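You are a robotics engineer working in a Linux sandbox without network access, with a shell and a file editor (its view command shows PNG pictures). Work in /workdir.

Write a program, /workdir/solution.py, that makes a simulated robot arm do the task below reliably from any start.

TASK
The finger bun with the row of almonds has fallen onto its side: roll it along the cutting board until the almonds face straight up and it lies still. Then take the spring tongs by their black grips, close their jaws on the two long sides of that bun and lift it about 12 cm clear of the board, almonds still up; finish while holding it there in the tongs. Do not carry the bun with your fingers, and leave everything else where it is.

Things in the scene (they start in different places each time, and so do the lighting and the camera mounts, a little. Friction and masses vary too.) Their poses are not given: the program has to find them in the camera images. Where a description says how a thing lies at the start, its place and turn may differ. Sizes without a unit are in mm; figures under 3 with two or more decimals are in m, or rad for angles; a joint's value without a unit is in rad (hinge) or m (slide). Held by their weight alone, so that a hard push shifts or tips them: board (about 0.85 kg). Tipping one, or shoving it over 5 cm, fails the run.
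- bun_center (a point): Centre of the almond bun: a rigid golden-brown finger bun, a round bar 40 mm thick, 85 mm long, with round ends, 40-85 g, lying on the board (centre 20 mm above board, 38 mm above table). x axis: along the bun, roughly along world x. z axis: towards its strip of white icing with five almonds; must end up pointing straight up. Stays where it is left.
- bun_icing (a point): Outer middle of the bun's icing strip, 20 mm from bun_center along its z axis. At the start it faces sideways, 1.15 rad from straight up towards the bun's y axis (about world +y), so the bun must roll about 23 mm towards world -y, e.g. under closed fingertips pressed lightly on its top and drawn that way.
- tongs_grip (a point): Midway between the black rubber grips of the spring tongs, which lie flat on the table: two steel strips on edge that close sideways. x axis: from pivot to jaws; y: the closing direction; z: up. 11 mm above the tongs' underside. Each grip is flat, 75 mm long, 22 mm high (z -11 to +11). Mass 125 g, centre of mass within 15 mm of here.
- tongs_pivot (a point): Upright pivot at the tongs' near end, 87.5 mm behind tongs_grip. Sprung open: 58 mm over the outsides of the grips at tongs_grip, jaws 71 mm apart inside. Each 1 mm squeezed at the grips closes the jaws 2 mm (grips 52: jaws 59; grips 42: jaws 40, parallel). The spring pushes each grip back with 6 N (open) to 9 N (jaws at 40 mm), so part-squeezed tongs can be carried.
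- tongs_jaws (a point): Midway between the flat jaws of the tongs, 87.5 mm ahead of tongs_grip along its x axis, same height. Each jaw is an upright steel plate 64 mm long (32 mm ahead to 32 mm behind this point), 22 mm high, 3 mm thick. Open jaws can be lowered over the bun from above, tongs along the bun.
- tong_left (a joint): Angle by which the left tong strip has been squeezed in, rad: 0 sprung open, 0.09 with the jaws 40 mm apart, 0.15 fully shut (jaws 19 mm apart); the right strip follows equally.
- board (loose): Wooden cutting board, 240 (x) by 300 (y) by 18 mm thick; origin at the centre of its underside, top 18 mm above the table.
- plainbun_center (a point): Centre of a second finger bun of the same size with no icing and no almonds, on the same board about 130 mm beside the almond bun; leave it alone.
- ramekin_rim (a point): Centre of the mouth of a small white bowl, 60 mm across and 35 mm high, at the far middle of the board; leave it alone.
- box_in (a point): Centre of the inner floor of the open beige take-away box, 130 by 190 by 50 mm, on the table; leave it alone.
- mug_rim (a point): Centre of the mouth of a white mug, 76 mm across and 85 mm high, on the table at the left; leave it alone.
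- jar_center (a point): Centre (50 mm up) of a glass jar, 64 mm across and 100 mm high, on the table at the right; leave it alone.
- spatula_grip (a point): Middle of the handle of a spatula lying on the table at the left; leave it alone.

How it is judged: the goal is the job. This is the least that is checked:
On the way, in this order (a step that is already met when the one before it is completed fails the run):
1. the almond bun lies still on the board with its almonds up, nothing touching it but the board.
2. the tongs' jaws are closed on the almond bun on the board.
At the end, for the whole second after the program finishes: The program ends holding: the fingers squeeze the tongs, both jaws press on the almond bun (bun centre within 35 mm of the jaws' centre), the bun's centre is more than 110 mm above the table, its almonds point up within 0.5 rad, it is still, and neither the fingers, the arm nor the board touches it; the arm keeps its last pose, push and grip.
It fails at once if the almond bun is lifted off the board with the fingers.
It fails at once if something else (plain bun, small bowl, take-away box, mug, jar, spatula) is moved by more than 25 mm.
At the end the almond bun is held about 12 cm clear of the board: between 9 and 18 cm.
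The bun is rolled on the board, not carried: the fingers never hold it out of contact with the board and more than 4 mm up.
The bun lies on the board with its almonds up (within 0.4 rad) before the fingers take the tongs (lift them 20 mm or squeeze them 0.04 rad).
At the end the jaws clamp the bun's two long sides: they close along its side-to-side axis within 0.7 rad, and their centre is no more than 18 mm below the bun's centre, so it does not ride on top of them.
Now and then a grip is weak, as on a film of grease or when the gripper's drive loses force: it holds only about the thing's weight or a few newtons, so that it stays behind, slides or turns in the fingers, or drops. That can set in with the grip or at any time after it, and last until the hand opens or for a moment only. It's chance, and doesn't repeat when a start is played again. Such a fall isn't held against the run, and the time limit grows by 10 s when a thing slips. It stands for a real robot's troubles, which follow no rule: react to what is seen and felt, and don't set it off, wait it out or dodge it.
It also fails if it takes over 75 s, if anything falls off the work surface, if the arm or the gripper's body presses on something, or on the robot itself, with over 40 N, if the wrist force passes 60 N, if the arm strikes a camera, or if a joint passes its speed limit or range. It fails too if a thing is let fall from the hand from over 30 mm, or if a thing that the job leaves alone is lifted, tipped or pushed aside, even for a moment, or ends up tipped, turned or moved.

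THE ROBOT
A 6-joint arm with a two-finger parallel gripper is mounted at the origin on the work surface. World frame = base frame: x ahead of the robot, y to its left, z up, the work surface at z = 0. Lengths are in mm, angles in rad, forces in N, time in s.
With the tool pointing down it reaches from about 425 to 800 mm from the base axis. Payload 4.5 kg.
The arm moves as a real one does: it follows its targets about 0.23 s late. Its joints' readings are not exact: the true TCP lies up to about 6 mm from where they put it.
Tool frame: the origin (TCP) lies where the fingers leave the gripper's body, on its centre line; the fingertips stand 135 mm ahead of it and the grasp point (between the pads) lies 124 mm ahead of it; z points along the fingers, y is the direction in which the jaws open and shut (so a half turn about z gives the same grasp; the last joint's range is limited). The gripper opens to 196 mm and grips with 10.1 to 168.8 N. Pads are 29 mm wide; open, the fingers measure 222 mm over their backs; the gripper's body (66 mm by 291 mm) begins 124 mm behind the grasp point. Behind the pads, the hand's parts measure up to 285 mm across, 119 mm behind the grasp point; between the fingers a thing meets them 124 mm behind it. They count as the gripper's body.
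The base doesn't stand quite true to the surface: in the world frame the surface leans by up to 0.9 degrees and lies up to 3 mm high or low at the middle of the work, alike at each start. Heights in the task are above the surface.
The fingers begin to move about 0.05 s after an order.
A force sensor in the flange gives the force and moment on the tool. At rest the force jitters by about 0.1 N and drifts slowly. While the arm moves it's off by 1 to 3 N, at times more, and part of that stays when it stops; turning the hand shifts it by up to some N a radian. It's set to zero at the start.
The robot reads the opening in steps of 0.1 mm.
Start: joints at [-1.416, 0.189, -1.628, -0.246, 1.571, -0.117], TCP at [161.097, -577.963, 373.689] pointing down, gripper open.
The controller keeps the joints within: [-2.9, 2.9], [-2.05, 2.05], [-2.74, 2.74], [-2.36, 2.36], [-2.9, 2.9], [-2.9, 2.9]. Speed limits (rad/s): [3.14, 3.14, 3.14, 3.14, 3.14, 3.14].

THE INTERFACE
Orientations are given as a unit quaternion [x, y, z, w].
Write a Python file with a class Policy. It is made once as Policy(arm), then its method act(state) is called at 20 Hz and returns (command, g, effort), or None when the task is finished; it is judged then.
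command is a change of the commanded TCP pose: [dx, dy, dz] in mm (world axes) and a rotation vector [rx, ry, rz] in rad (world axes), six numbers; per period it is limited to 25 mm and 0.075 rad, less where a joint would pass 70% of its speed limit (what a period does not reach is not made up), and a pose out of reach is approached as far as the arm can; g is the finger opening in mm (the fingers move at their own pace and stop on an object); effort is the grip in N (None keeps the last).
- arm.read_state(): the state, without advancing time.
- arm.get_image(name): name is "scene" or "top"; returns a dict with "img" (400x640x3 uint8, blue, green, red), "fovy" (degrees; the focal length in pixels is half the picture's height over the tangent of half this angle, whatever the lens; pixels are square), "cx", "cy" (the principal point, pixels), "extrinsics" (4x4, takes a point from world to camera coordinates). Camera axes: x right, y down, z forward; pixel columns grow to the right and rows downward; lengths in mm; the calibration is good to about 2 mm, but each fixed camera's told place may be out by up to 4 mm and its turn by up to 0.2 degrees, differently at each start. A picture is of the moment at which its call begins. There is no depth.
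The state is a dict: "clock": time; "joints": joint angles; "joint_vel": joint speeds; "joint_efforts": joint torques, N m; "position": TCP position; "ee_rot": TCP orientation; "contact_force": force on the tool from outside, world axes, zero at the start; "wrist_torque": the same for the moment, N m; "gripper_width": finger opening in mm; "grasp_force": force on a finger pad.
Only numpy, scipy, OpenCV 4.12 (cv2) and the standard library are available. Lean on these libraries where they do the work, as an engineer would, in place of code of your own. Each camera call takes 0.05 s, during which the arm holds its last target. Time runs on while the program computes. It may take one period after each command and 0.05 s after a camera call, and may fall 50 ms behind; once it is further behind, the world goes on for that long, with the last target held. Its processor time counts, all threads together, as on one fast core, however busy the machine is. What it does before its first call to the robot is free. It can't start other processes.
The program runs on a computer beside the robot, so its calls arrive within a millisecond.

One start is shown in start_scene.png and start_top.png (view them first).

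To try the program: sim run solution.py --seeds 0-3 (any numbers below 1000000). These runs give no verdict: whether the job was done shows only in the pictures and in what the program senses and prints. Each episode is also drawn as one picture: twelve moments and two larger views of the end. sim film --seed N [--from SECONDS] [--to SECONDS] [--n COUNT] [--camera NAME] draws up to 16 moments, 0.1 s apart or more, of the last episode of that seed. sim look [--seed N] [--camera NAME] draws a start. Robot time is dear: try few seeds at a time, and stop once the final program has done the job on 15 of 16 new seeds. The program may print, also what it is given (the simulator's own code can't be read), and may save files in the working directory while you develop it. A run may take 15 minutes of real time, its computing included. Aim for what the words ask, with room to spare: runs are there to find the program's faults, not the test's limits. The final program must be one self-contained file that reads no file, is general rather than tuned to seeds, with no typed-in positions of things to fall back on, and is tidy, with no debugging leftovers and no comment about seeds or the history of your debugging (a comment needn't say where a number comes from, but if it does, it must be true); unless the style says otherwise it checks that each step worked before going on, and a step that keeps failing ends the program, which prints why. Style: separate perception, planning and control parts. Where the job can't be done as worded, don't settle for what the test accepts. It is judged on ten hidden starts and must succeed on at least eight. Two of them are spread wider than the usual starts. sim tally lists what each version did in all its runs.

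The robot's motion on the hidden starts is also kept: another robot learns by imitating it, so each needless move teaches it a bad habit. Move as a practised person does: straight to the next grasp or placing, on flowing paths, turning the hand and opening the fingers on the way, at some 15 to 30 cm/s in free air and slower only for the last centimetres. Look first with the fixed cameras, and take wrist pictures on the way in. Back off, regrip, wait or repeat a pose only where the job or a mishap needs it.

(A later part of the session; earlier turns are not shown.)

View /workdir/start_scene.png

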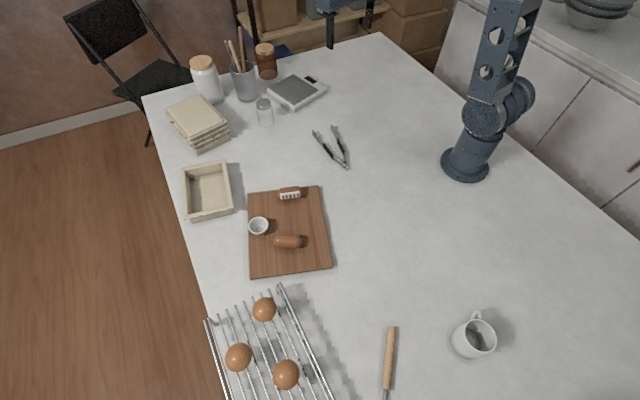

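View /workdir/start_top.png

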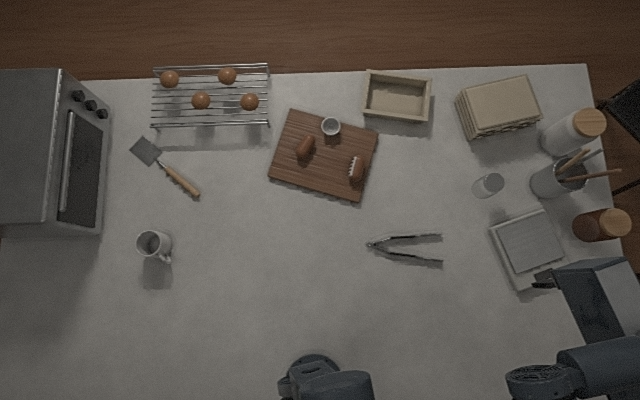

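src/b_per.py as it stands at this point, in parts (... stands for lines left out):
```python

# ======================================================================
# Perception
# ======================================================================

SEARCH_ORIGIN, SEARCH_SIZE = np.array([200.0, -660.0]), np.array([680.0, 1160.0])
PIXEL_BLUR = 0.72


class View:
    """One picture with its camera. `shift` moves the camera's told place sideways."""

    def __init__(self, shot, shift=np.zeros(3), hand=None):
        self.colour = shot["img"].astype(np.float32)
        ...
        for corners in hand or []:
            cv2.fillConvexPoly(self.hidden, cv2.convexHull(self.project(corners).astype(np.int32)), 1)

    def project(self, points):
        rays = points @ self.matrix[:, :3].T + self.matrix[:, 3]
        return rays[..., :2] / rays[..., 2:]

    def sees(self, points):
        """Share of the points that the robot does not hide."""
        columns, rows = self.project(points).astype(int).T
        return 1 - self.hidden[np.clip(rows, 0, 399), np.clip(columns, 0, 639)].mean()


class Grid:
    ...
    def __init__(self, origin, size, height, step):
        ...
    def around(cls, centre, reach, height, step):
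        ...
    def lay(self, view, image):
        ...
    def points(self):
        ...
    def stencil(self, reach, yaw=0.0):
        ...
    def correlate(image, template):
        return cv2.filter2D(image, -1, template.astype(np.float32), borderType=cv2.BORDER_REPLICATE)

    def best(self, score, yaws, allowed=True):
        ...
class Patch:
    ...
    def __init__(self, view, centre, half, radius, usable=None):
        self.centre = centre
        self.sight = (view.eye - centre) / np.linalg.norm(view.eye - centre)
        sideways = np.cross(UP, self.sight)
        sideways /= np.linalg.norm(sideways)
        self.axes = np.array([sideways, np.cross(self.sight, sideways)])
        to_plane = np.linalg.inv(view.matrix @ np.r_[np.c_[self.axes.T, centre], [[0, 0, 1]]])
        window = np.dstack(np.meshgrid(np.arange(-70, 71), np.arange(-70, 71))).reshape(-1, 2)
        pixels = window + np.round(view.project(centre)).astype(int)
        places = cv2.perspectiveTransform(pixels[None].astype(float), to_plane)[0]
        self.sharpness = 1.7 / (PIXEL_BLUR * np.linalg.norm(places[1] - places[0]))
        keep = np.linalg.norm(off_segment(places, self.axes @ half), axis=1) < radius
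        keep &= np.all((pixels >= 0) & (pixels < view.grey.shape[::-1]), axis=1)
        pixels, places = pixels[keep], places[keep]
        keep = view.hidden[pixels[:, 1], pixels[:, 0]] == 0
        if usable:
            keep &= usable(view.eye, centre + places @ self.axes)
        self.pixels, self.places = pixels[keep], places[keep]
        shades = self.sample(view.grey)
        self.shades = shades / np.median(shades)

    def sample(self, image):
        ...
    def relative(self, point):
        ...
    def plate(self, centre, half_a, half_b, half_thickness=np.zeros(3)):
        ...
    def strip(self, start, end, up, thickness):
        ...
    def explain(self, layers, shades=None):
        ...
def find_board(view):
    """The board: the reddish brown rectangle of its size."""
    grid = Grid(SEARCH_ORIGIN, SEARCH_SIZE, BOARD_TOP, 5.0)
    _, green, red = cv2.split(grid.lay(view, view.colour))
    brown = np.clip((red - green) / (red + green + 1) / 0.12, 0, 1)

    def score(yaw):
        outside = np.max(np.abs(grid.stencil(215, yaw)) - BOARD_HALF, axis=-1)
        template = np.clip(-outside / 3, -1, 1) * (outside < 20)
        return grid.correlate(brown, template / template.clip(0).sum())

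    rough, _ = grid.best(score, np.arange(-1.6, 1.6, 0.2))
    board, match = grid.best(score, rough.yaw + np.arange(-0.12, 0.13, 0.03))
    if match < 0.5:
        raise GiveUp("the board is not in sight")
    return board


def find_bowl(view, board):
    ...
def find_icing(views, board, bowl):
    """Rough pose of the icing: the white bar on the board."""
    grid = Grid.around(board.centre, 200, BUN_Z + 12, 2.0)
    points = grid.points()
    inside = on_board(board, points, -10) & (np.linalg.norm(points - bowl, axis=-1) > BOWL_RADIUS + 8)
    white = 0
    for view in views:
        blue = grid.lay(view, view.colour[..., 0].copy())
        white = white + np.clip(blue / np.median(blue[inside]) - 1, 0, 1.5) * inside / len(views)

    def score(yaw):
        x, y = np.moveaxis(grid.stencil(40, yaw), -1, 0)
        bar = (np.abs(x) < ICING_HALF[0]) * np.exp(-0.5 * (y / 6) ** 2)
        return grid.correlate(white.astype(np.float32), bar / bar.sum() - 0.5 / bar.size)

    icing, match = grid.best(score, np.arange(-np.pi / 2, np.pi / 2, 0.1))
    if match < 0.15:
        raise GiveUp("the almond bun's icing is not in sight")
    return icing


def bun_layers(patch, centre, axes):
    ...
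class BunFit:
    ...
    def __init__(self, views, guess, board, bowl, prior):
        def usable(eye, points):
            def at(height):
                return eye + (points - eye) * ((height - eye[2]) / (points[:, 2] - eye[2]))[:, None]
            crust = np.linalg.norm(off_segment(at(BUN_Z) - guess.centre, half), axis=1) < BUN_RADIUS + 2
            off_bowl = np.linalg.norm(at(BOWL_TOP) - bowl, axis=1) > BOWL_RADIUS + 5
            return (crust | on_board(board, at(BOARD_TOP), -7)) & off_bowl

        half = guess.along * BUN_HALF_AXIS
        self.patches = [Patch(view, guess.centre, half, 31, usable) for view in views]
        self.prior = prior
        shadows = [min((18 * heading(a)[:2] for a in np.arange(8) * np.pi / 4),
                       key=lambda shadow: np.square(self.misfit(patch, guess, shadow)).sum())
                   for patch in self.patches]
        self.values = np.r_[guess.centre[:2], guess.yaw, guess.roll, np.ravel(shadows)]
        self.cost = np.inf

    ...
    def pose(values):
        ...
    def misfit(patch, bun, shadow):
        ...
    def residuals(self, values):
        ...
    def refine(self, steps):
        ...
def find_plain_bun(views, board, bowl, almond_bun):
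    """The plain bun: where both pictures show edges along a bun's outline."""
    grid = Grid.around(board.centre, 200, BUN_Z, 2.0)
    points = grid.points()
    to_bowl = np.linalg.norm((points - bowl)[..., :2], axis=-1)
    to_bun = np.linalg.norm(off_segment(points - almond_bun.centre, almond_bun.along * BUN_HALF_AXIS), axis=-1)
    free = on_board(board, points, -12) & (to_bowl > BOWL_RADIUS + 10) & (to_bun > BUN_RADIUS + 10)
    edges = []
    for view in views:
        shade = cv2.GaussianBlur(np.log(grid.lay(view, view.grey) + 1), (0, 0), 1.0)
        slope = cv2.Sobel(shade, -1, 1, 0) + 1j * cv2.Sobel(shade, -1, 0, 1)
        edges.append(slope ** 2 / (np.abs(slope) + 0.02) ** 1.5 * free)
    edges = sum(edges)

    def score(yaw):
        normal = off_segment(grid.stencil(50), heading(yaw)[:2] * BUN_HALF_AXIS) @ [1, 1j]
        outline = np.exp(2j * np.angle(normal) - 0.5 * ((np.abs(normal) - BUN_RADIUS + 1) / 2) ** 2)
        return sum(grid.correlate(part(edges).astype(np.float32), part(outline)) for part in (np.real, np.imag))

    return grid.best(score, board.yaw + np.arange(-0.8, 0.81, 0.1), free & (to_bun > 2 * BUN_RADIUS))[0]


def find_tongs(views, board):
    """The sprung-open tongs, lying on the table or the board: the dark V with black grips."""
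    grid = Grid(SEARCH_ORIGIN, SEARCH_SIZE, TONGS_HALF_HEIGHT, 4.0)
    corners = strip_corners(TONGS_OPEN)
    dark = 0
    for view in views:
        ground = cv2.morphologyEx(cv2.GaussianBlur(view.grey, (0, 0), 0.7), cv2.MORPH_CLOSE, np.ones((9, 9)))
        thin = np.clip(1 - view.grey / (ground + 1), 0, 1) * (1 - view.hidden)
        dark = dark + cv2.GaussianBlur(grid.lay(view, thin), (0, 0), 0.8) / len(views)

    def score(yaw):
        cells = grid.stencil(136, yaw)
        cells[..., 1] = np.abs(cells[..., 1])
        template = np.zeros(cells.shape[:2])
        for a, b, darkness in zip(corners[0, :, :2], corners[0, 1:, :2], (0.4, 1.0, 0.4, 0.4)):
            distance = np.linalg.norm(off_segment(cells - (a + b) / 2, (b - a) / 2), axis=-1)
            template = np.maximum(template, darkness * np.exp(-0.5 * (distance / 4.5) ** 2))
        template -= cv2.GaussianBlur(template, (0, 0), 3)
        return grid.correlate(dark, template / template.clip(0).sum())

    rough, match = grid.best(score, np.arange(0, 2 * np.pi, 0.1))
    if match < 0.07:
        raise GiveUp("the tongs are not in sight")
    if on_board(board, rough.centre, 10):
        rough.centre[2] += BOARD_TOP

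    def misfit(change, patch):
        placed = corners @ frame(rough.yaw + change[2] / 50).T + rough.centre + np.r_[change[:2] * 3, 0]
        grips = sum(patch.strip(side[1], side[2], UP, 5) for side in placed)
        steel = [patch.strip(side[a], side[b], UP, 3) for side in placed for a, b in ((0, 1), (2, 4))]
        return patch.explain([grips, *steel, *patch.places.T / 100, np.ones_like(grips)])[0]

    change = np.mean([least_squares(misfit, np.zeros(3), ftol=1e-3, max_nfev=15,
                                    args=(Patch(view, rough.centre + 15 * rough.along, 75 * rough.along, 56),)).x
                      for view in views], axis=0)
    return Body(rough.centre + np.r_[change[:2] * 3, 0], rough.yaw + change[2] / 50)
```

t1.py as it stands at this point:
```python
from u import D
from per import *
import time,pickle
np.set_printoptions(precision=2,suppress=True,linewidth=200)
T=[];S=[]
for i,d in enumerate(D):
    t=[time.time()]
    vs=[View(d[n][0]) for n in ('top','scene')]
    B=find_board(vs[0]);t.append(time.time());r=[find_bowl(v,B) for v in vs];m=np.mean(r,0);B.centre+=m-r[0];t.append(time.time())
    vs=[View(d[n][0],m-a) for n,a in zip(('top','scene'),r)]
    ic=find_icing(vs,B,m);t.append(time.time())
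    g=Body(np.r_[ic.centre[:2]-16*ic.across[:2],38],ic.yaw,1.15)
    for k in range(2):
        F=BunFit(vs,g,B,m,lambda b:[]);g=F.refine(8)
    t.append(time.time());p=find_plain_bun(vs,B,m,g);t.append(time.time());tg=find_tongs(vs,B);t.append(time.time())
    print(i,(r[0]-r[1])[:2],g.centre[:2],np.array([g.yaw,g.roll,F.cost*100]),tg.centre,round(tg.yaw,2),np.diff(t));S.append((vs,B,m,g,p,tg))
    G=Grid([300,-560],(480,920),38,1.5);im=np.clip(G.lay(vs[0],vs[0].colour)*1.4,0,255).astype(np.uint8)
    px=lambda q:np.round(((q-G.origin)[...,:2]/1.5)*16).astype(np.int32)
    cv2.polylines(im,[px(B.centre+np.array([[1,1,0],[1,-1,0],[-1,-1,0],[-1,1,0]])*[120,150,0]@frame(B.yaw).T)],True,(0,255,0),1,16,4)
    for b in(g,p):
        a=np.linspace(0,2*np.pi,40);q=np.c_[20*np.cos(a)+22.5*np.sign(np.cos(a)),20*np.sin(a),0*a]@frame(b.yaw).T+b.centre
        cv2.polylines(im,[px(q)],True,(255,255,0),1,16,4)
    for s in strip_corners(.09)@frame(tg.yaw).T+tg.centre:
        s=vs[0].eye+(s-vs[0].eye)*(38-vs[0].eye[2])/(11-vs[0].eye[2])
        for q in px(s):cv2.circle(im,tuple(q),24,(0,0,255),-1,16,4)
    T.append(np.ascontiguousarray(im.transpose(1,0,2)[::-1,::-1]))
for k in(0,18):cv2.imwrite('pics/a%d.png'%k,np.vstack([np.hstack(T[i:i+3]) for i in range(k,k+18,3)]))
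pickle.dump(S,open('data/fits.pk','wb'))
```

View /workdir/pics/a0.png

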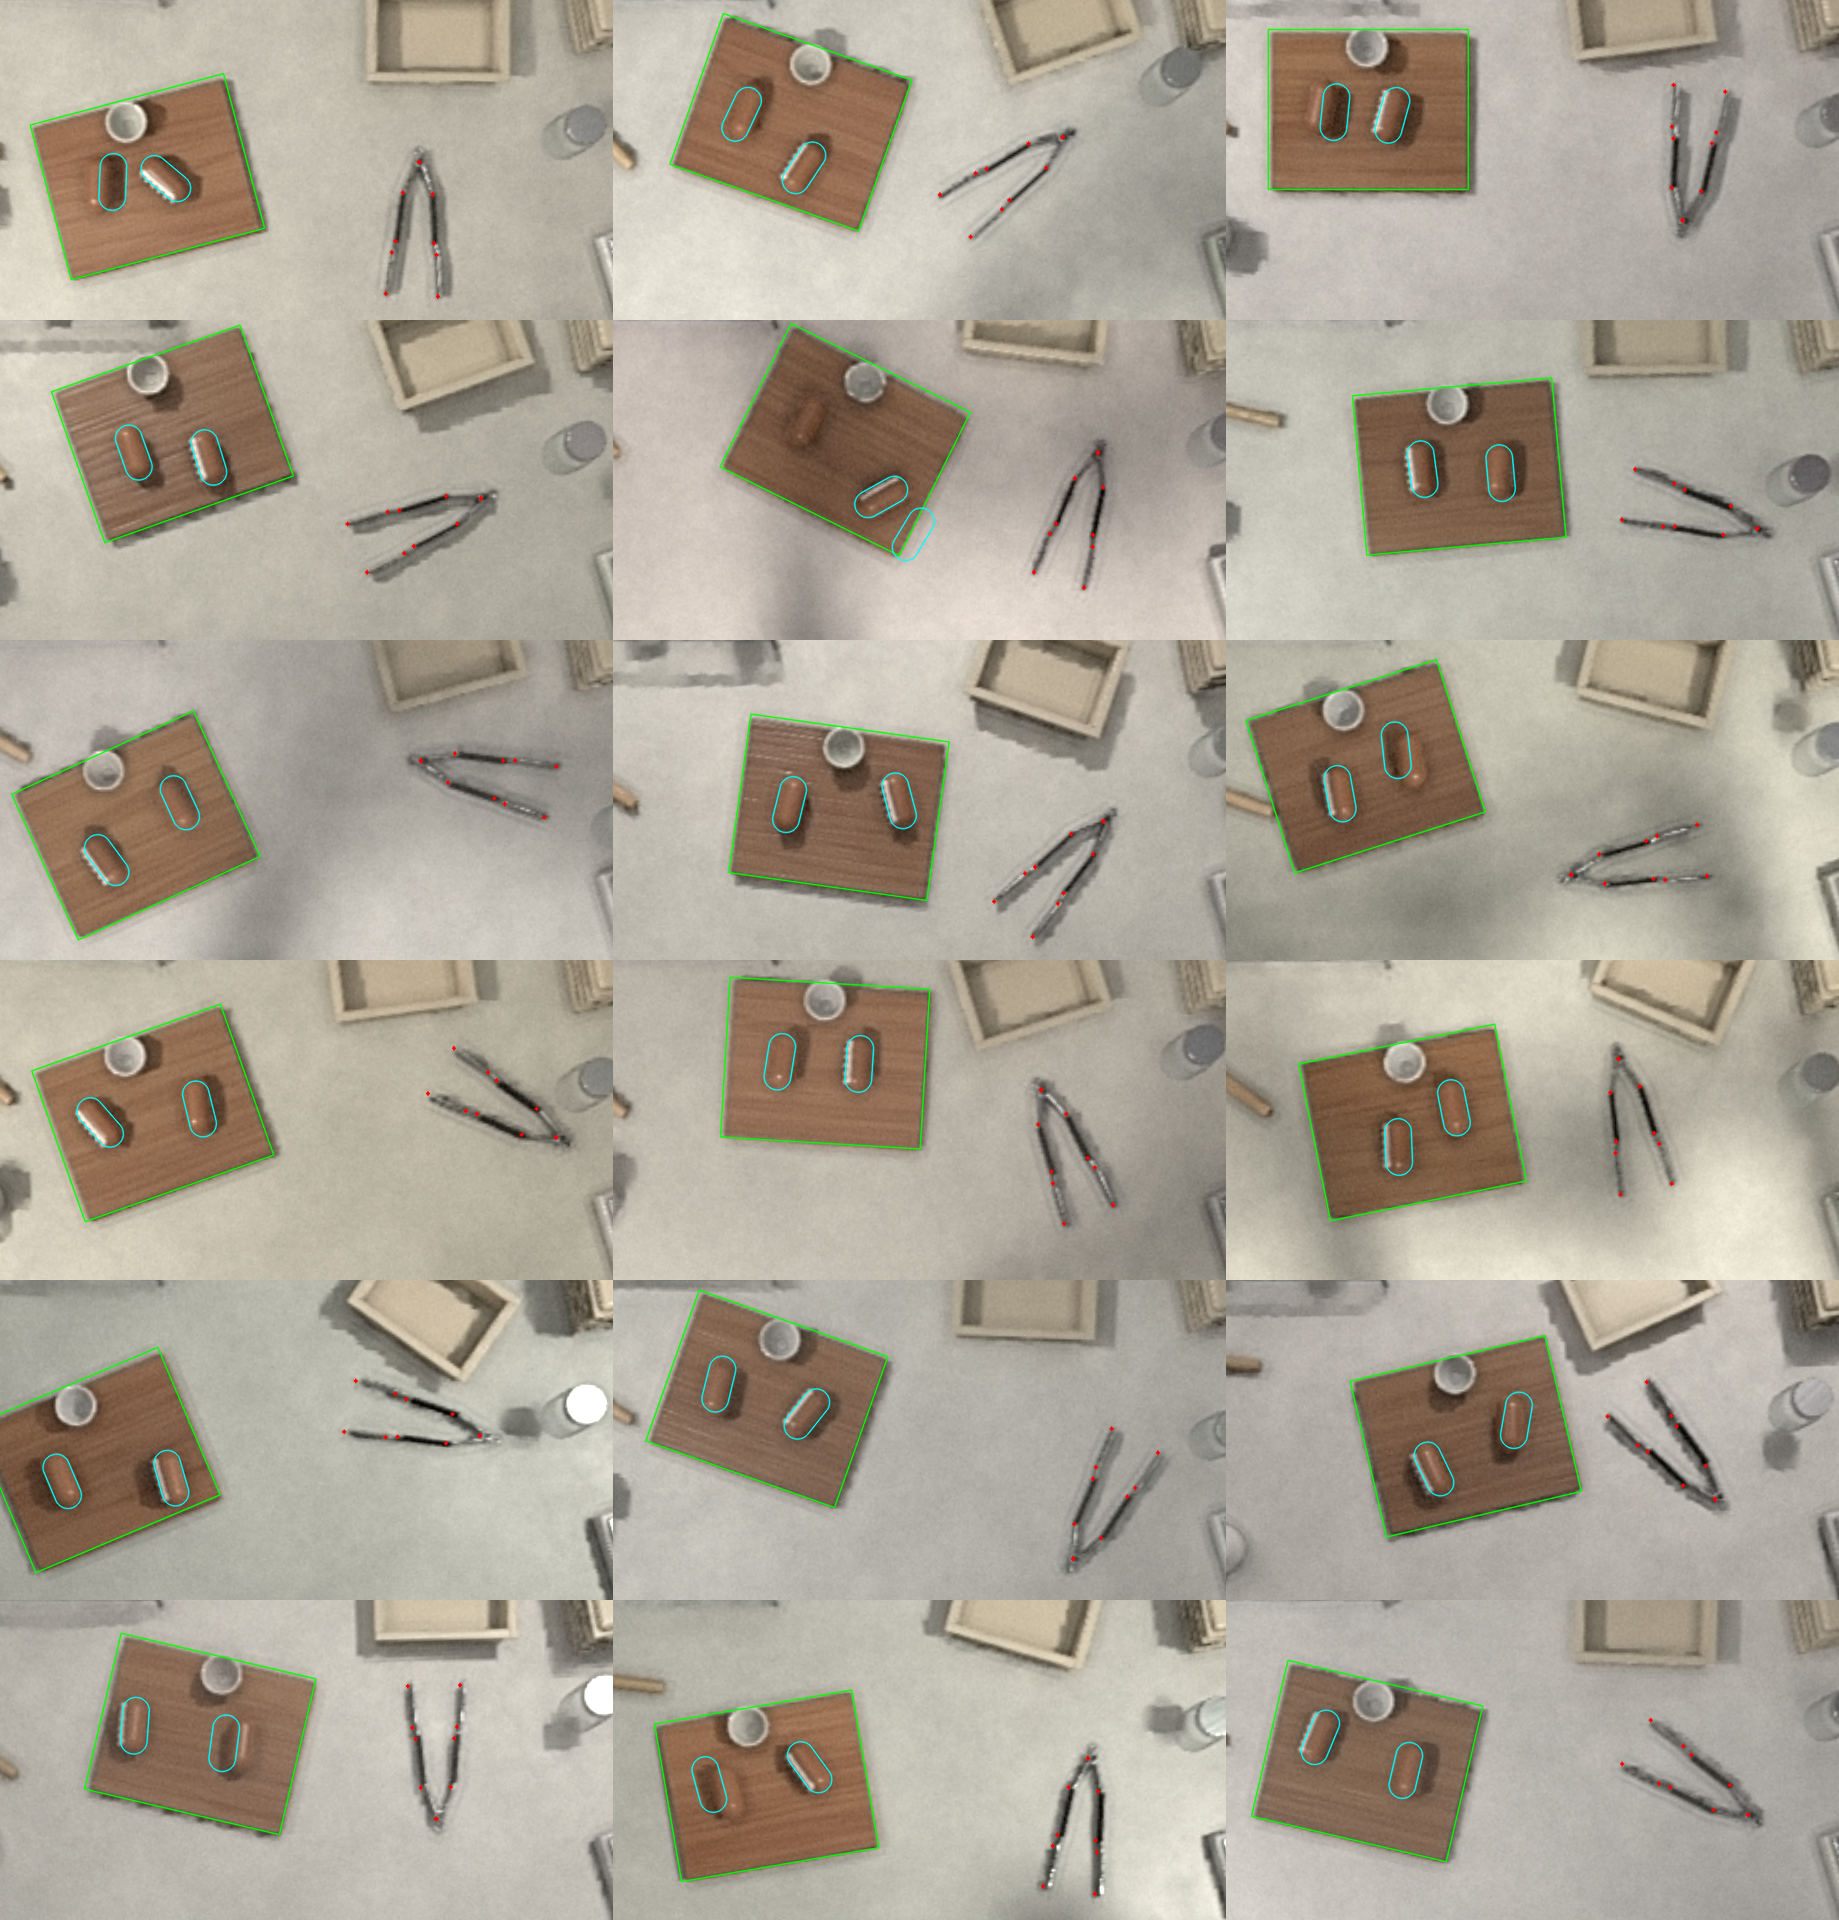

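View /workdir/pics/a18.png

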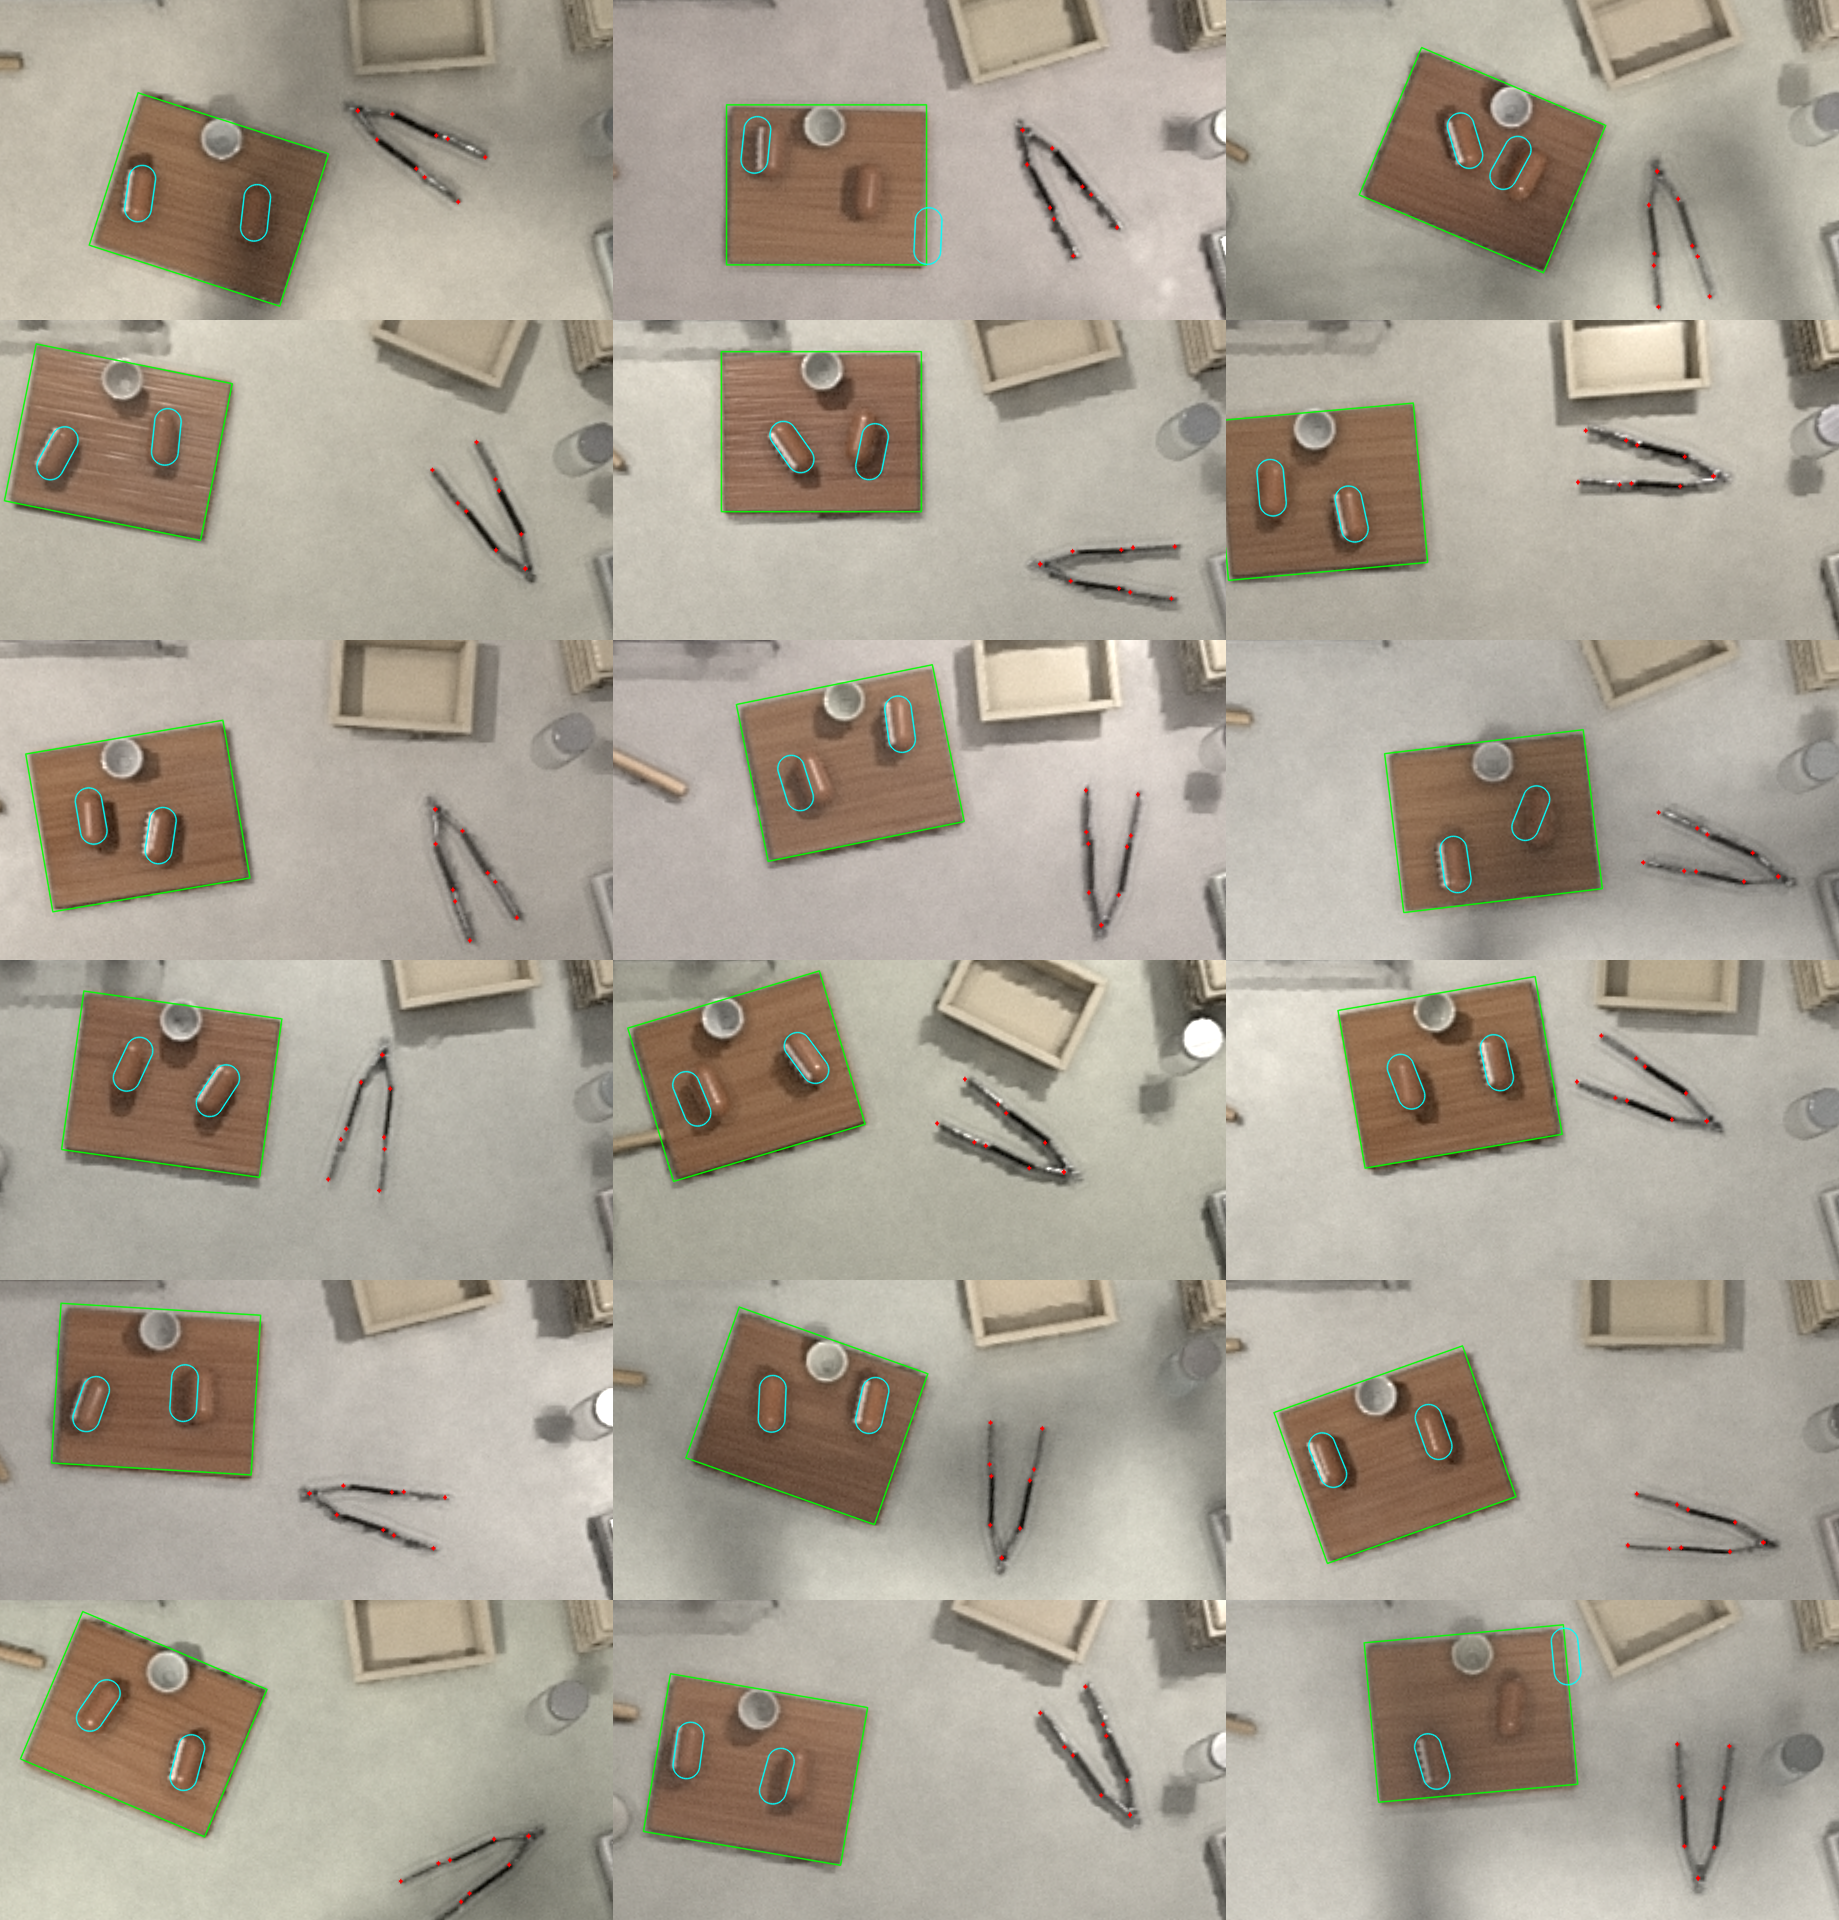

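```bash
cd /workdir; python3 - <<'E'
s=open('src/b_per.py').read()
s=s.replace('''    def sees(self, points):''','''    def behind(self, points, height):
        """Where the lines of sight through the points reach the given height."""
        return self.eye + (points - self.eye) * (height - self.eye[2]) / (points[..., 2:] - self.eye[2])

    def sees(self, points):''')
s=s.replace('''    inside = on_board(board, points, -10) & (np.linalg.norm(points - bowl, axis=-1) > BOWL_RADIUS + 8)
    white = 0
    for view in views:
        blue = grid.lay(view, view.colour[..., 0].copy())
        white = white + np.clip(blue / np.median(blue[inside]) - 1, 0, 1.5) * inside / len(views)
''','''    off_bowl = np.linalg.norm(points - bowl, axis=-1) > BOWL_RADIUS + 8
    white = 0
    for view in views:
        inside = off_bowl & on_board(board, view.behind(points, BOARD_TOP), -6)
        blue = grid.lay(view, view.colour[..., 0].copy())
        ridge = cv2.morphologyEx(blue, cv2.MORPH_TOPHAT, np.ones((15, 15)))
        white = white + np.minimum(ridge / np.median(blue[inside]), 1.5) * inside / len(views)
''')
s=s.replace("    if match < 0.15:","    LOG.append(match)\n    if match < 0.15:").replace("    if match < 0.07:","    LOG.append(match)\n    if match < 0.07:").replace("    if match < 0.5:","    LOG.append(match)\n    if match < 0.5:").replace("PIXEL_BLUR = 0.72","PIXEL_BLUR = 0.72\nLOG=[]")
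s=s.replace("usable(view.eye, centre","usable(view, centre")
s=s.replace('''        def usable(eye, points):
            def at(height):
                return eye + (points - eye) * ((height - eye[2]) / (points[:, 2] - eye[2]))[:, None]
            crust = np.linalg.norm(off_segment(at(BUN_Z) - guess.centre, half), axis=1) < BUN_RADIUS + 2
            off_bowl = np.linalg.norm(at(BOWL_TOP) - bowl, axis=1) > BOWL_RADIUS + 5
            return (crust | on_board(board, at(BOARD_TOP), -7)) & off_bowl
''','''        def usable(view, points):
            to_axis = np.linalg.norm(off_segment(view.behind(points, BUN_Z) - guess.centre, half), axis=1)
            to_bowl = np.linalg.norm(view.behind(points, BOWL_TOP) - bowl, axis=1)
            over_board = on_board(board, view.behind(points, BOARD_TOP), -7)
            return (over_board | (to_axis < BUN_RADIUS)) & (to_bowl > BOWL_RADIUS + 5)
''')
a=s.index('    """The plain bun: where');b=s.index('def find_tongs')
s=s[:a]+'''    """The plain bun: where both pictures show edges along a bun's outline and no shadow inside it."""
    grid = Grid.around(board.centre, 200, BUN_Z, 2.0)
    points = grid.points()
    to_bowl = np.linalg.norm((points - bowl)[..., :2], axis=-1)
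    to_bun = np.linalg.norm(off_segment(points - almond_bun.centre, almond_bun.along * BUN_HALF_AXIS), axis=-1)
    free = (to_bowl > BOWL_RADIUS + 10) & (to_bun > BUN_RADIUS + 10)
    edges = shadow = 0
    for view in views:
        inside = free & on_board(board, view.behind(points, BOARD_TOP), -10)
        shade = cv2.GaussianBlur(np.log(grid.lay(view, view.grey) + 1), (0, 0), 1.0)
        slope = cv2.Sobel(shade, -1, 1, 0) + 1j * cv2.Sobel(shade, -1, 0, 1)
        edges = edges + slope ** 2 / (np.abs(slope) + 0.02) ** 1.5 * inside
        ground = cv2.blur(shade * inside, (41, 41)) / (cv2.blur(inside.astype(np.float32), (41, 41)) + 1e-6)
        shadow = shadow + np.maximum(ground - shade, 0) * inside

    def score(yaw):
        normal = off_segment(grid.stencil(50), heading(yaw)[:2] * BUN_HALF_AXIS) @ [1, 1j]
        outline = np.exp(2j * np.angle(normal) - 0.5 * ((np.abs(normal) - BUN_RADIUS + 1) / 2) ** 2)
        middle = np.abs(normal) < 0.6 * BUN_RADIUS
        along_outline = sum(grid.correlate(part(edges), part(outline)) for part in (np.real, np.imag))
        return along_outline / np.abs(outline).sum() - grid.correlate(shadow, middle / middle.sum())

    allowed = free & on_board(board, points, -20) & (to_bun > 2 * BUN_RADIUS)
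    return grid.best(score, board.yaw + np.arange(-0.8, 0.81, 0.1), allowed)[0]


'''+s[b:]
s=s.replace("cv2.filter2D(image, -1, template.astype(np.float32), borderType=cv2.BORDER_REPLICATE)","cv2.filter2D(np.float32(image), -1, np.float32(template), borderType=cv2.BORDER_REPLICATE)").replace("white.astype(np.float32)","white")
open('src/b_per.py','w').write(s)
s=open('t1.py').read()
s=s.replace("np.diff(t))","np.array(LOG[-3:]),B.local(g.centre)[:2].round(),B.local(p.centre)[:2].round(),np.array([g.yaw,p.yaw])-B.yaw)")
s=s.replace("T.append(np.ascontiguousarray(im.transpose(1,0,2)[::-1,::-1]))","u,v=px(B.centre)//16;T.append(cv2.resize(cv2.getRectSubPix(im,(200,240),(int(u),int(v))).transpose(1,0,2)[::-1,::-1],None,fx=1.35,fy=1.35))")
s=s.replace("for k in(0,18):cv2.imwrite('pics/a%d.png'%k,np.vstack([np.hstack(T[i:i+3]) for i in range(k,k+18,3)]))","cv2.imwrite('pics/a.png',np.vstack([np.hstack(T[i:i+6]) for i in range(0,36,6)]))")
open('t1.py','w').write(s)
E
cat src/a_head.py src/b_per.py > per.py;export OMP_NUM_THREADS=1 OPENBLAS_NUM_THREADS=1; python3 t1.py
```

View /workdir/pics/a.png

```text
0 [11.46  4.85] [511.37 109.92] [0.87 1.22 0.5 ] [ 454.11 -270.26   11.  ] 3.08 [0.89 0.71 0.29] [-10. -26.] [ 1. 82.] [ 0.61 -0.4 ]
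1 [-1.72  6.34] [527.44  72.23] [-0.59  1.28  0.46] [ 528.25 -251.2    11.  ] 2.2 [0.91 0.64 0.4 ] [-58. -41.] [-13.  74.] [-0.25 -0.1 ]
2 [ 9.95 -0.51] [606.21 109.14] [-0.27  1.25  0.47] [ 538.98 -343.9    11.  ] 6.16 [0.91 0.83 0.28] [ -9. -36.] [10. 70.] [-0.27 -0.2 ]
3 [ 3.19 -0.21] [573.04  45.3 ] [0.3  1.27 0.5 ] [ 483.64 -288.52   11.  ] 1.95 [0.86 0.74 0.31] [-52. -40.] [-7. 64.] [-0.04 -0.  ]
4 [ 0.46 -0.84] [508.93 -51.33] [-1.05  1.32  0.44] [ 503.22 -350.37   11.  ] 2.84 [0.87 0.47 0.38] [-54. -96.] [-8. 65.] [-0.59 -0.1 ]
5 [0.93 2.3 ] [555.51  63.79] [0.13 1.22 0.62] [ 492.78 -362.89   11.  ] 1.31 [0.91 0.86 0.37] [ 1. 55.] [-16. -61.] [ 0.04 -0.  ]
6 [-2.26  0.22] [449.09 198.67] [0.63 1.11 0.73] [ 583.9  -362.65   11.  ] 4.48 [0.89 0.62 0.29] [-29.  61.] [  1. -60.] [0.2 0.1]
7 [3.28 0.25] [538.05 -70.54] [0.26 1.27 0.44] [ 448.27 -325.19   11.  ] 2.4 [0.89 0.66 0.31] [ 22. -88.] [-4. 74.] [ 0.4 -0.1]
8 [0.27 1.27] [548.65 187.67] [0.18 1.23 0.54] [ 445.64 -247.9    11.  ] 4.9 [0.9  0.5  0.31] [-28.  49.] [-14. -69.] [-0.13 -0.2 ]
9 [10.41  0.91] [535.61 208.43] [0.72 1.22 0.45] [ 561.96 -409.55   11.  ] 1.05 [0.89 0.76 0.35] [13. 79.] [-18. -68.] [ 0.38 -0.1 ]
10 [ 0.9  -1.02] [623.36 -10.77] [-0.07  1.22  0.3 ] [ 508.53 -319.9    11.  ] 3.5 [0.88 0.59 0.32] [  2. -51.] [-4. 68.] [-0.01 -0.1 ]
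11 [-1.07  2.32] [498.77  99.77] [0.03 1.28 0.62] [ 552.94 -252.11   11.  ] 3.35 [0.9  0.61 0.41] [-32.  28.] [  9. -65.] [-0.17 -0.  ]
12 [1.63 3.15] [482.17 101.6 ] [0.28 1.25 0.51] [ 570.55 -283.     11.  ] 1.35 [0.92 0.54 0.32] [-68. -92.] [-9. 60.] [-0.12 -0.  ]
13 [7.92 4.05] [578.22  67.9 ] [-0.67  1.19  0.38] [ 439.71 -378.42   11.  ] 5.8 [0.87 0.72 0.31] [ -1. -64.] [-5. 75.] [-0.33  0.1 ]
14 [0.39 1.82] [495.78  46.76] [0.45 1.19 0.58] [ 519.24 -324.61   11.  ] 0.72 [0.89 0.46 0.39] [-37.  58.] [  6. -79.] [ 0.22 -0.4 ]
15 [3.35 3.2 ] [590.69 156.38] [-0.07  1.27  0.34] [ 542.19 -299.95   11.  ] 0.02 [0.89 0.46 0.43] [-10.  98.] [ -2. -72.] [ 0.16 -0.  ]
16 [-0.95 -6.47] [528.39  63.75] [0.63 1.29 0.71] [ 460.64 -347.72   11.  ] 3.0 [0.92 0.55 0.45] [ 17. -68.] [-2. 59.] [0.46 0.1 ]
17 [-5.24  5.9 ] [573.19 217.18] [-0.4   1.2   0.39] [ 507.86 -359.73   11.  ] 0.99 [0.83 0.67 0.35] [19. 76.] [ -2. -60.] [-0.17 -0.  ]
18 [-0.   -0.77] [488.87 148.55] [-0.14  1.22  0.43] [ 574.94 -255.43   11.  ] 4.17 [0.88 0.58 0.33] [-23. 101.] [  2. -73.] [0.17 0.2 ]
19 [6.12 3.2 ] [553.39 119.6 ] [-0.03  1.26  0.56] [ 516.84 -307.9    11.  ] 3.72 [0.87 0.41 0.46] [51. 81.] [-12. -70.] [-0.03 -0.1 ]
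20 [2.06 2.03] [568.27   0.16] [0.29 1.29 0.58] [ 441.29 -311.58   11.  ] 3.34 [0.9  0.58 0.38] [17. 36.] [  7. -69.] [ 0.69 -0.1 ]
21 [8.15 7.59] [579.33 272.53] [-0.5   1.17  0.37] [ 482.41 -391.81   11.  ] 0.56 [0.85 0.61 0.47] [-34.  86.] [ 24. -58.] [-0.3  0.2]
22 [ 6.57 -2.35] [588.72  90.29] [0.61 1.23 0.37] [ 410.37 -374.77   11.  ] 4.65 [0.91 0.58 0.28] [-23.  44.] [ -4. -66.] [ 0.61 -0.2 ]
23 [ 6.65 -2.73] [488.21 170.2 ] [0.21 1.29 0.44] [ 563.37 -293.5    11.  ] 1.42 [0.89 0.49 0.34] [-37. -43.] [12. 71.] [ 0.12 -0.  ]
24 [-0.44  5.98] [485.84 117.72] [-0.15  1.25  0.92] [ 451.58 -338.45   11.  ] 3.59 [0.88 0.83 0.38] [-35. -29.] [12. 69.] [-0.32 -0.  ]
25 [0.53 4.3 ] [652.97 -71.89] [0.13 1.27 0.47] [ 440.12 -387.69   11.  ] 6.2 [0.85 0.5  0.42] [ 42. -85.] [-6. 50.] [-0.07  0.1 ]
26 [-5.06 -5.08] [442.52  14.35] [0.14 1.27 0.78] [ 452.4  -395.93   11.  ] 1.27 [0.89 0.72 0.29] [-58.  64.] [-12. -79.] [ 0.02 -0.2 ]
27 [ 4.14 -2.34] [583.14  31.86] [-0.58  1.21  0.45] [ 559.29 -200.17   11.  ] 2.93 [0.91 0.69 0.38] [ -0. -70.] [21. 64.] [-0.44 -0.3 ]
28 [0.05 2.86] [632.34  68.45] [0.63 1.27 0.33] [ 510.88 -249.26   11.  ] 1.01 [0.9  0.47 0.31] [  0. -94.] [-4. 49.] [ 0.34 -0.  ]
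29 [-1.45  4.74] [625.2  -47.62] [0.22 1.25 0.5 ] [ 583.58 -291.87   11.  ] 1.08 [0.9  0.8  0.37] [  2. -72.] [-3. 67.] [0.05 0.2 ]
30 [-1.17  0.72] [593.13 222.04] [-0.33  1.22  0.57] [ 443.47 -191.82   11.  ] 4.49 [0.89 0.47 0.35] [-28.  96.] [ -4. -74.] [-0.27 -0.1 ]
31 [8.97 4.1 ] [591.04 -30.11] [-0.22  1.25  0.4 ] [ 450.97 -238.24   11.  ] 6.17 [0.91 0.57 0.32] [ 47. -87.] [-0. 55.] [0.12 0.3 ]
32 [5.43 9.4 ] [510.06 203.87] [0.39 1.17 0.86] [ 402.44 -370.22   11.  ] 1.4 [0.9  0.78 0.37] [26. 95.] [ 13. -66.] [ 0.05 -0.  ]
33 [4.01 3.51] [535.37  77.65] [-0.26  1.21  0.48] [ 383.24 -367.69   11.  ] 2.1 [0.91 0.61 0.31] [-28. -83.] [-10.  65.] [ 0.14 -0.2 ]
34 [-0.01  0.09] [553.6  245.55] [-0.14  1.24  0.27] [ 536.16 -381.24   11.  ] 0.53 [0.89 0.37 0.32] [ 11. 104.] [  8. -68.] [ 0.03 -0.  ]
35 [1.98 7.33] [538.21  43.97] [0.19 1.26 0.29] [ 450.57 -359.69   11.  ] -0.04 [0.88 0.52 0.4 ] [-66.  59.] [  2. -70.] [ 0.1 -0. ]
```

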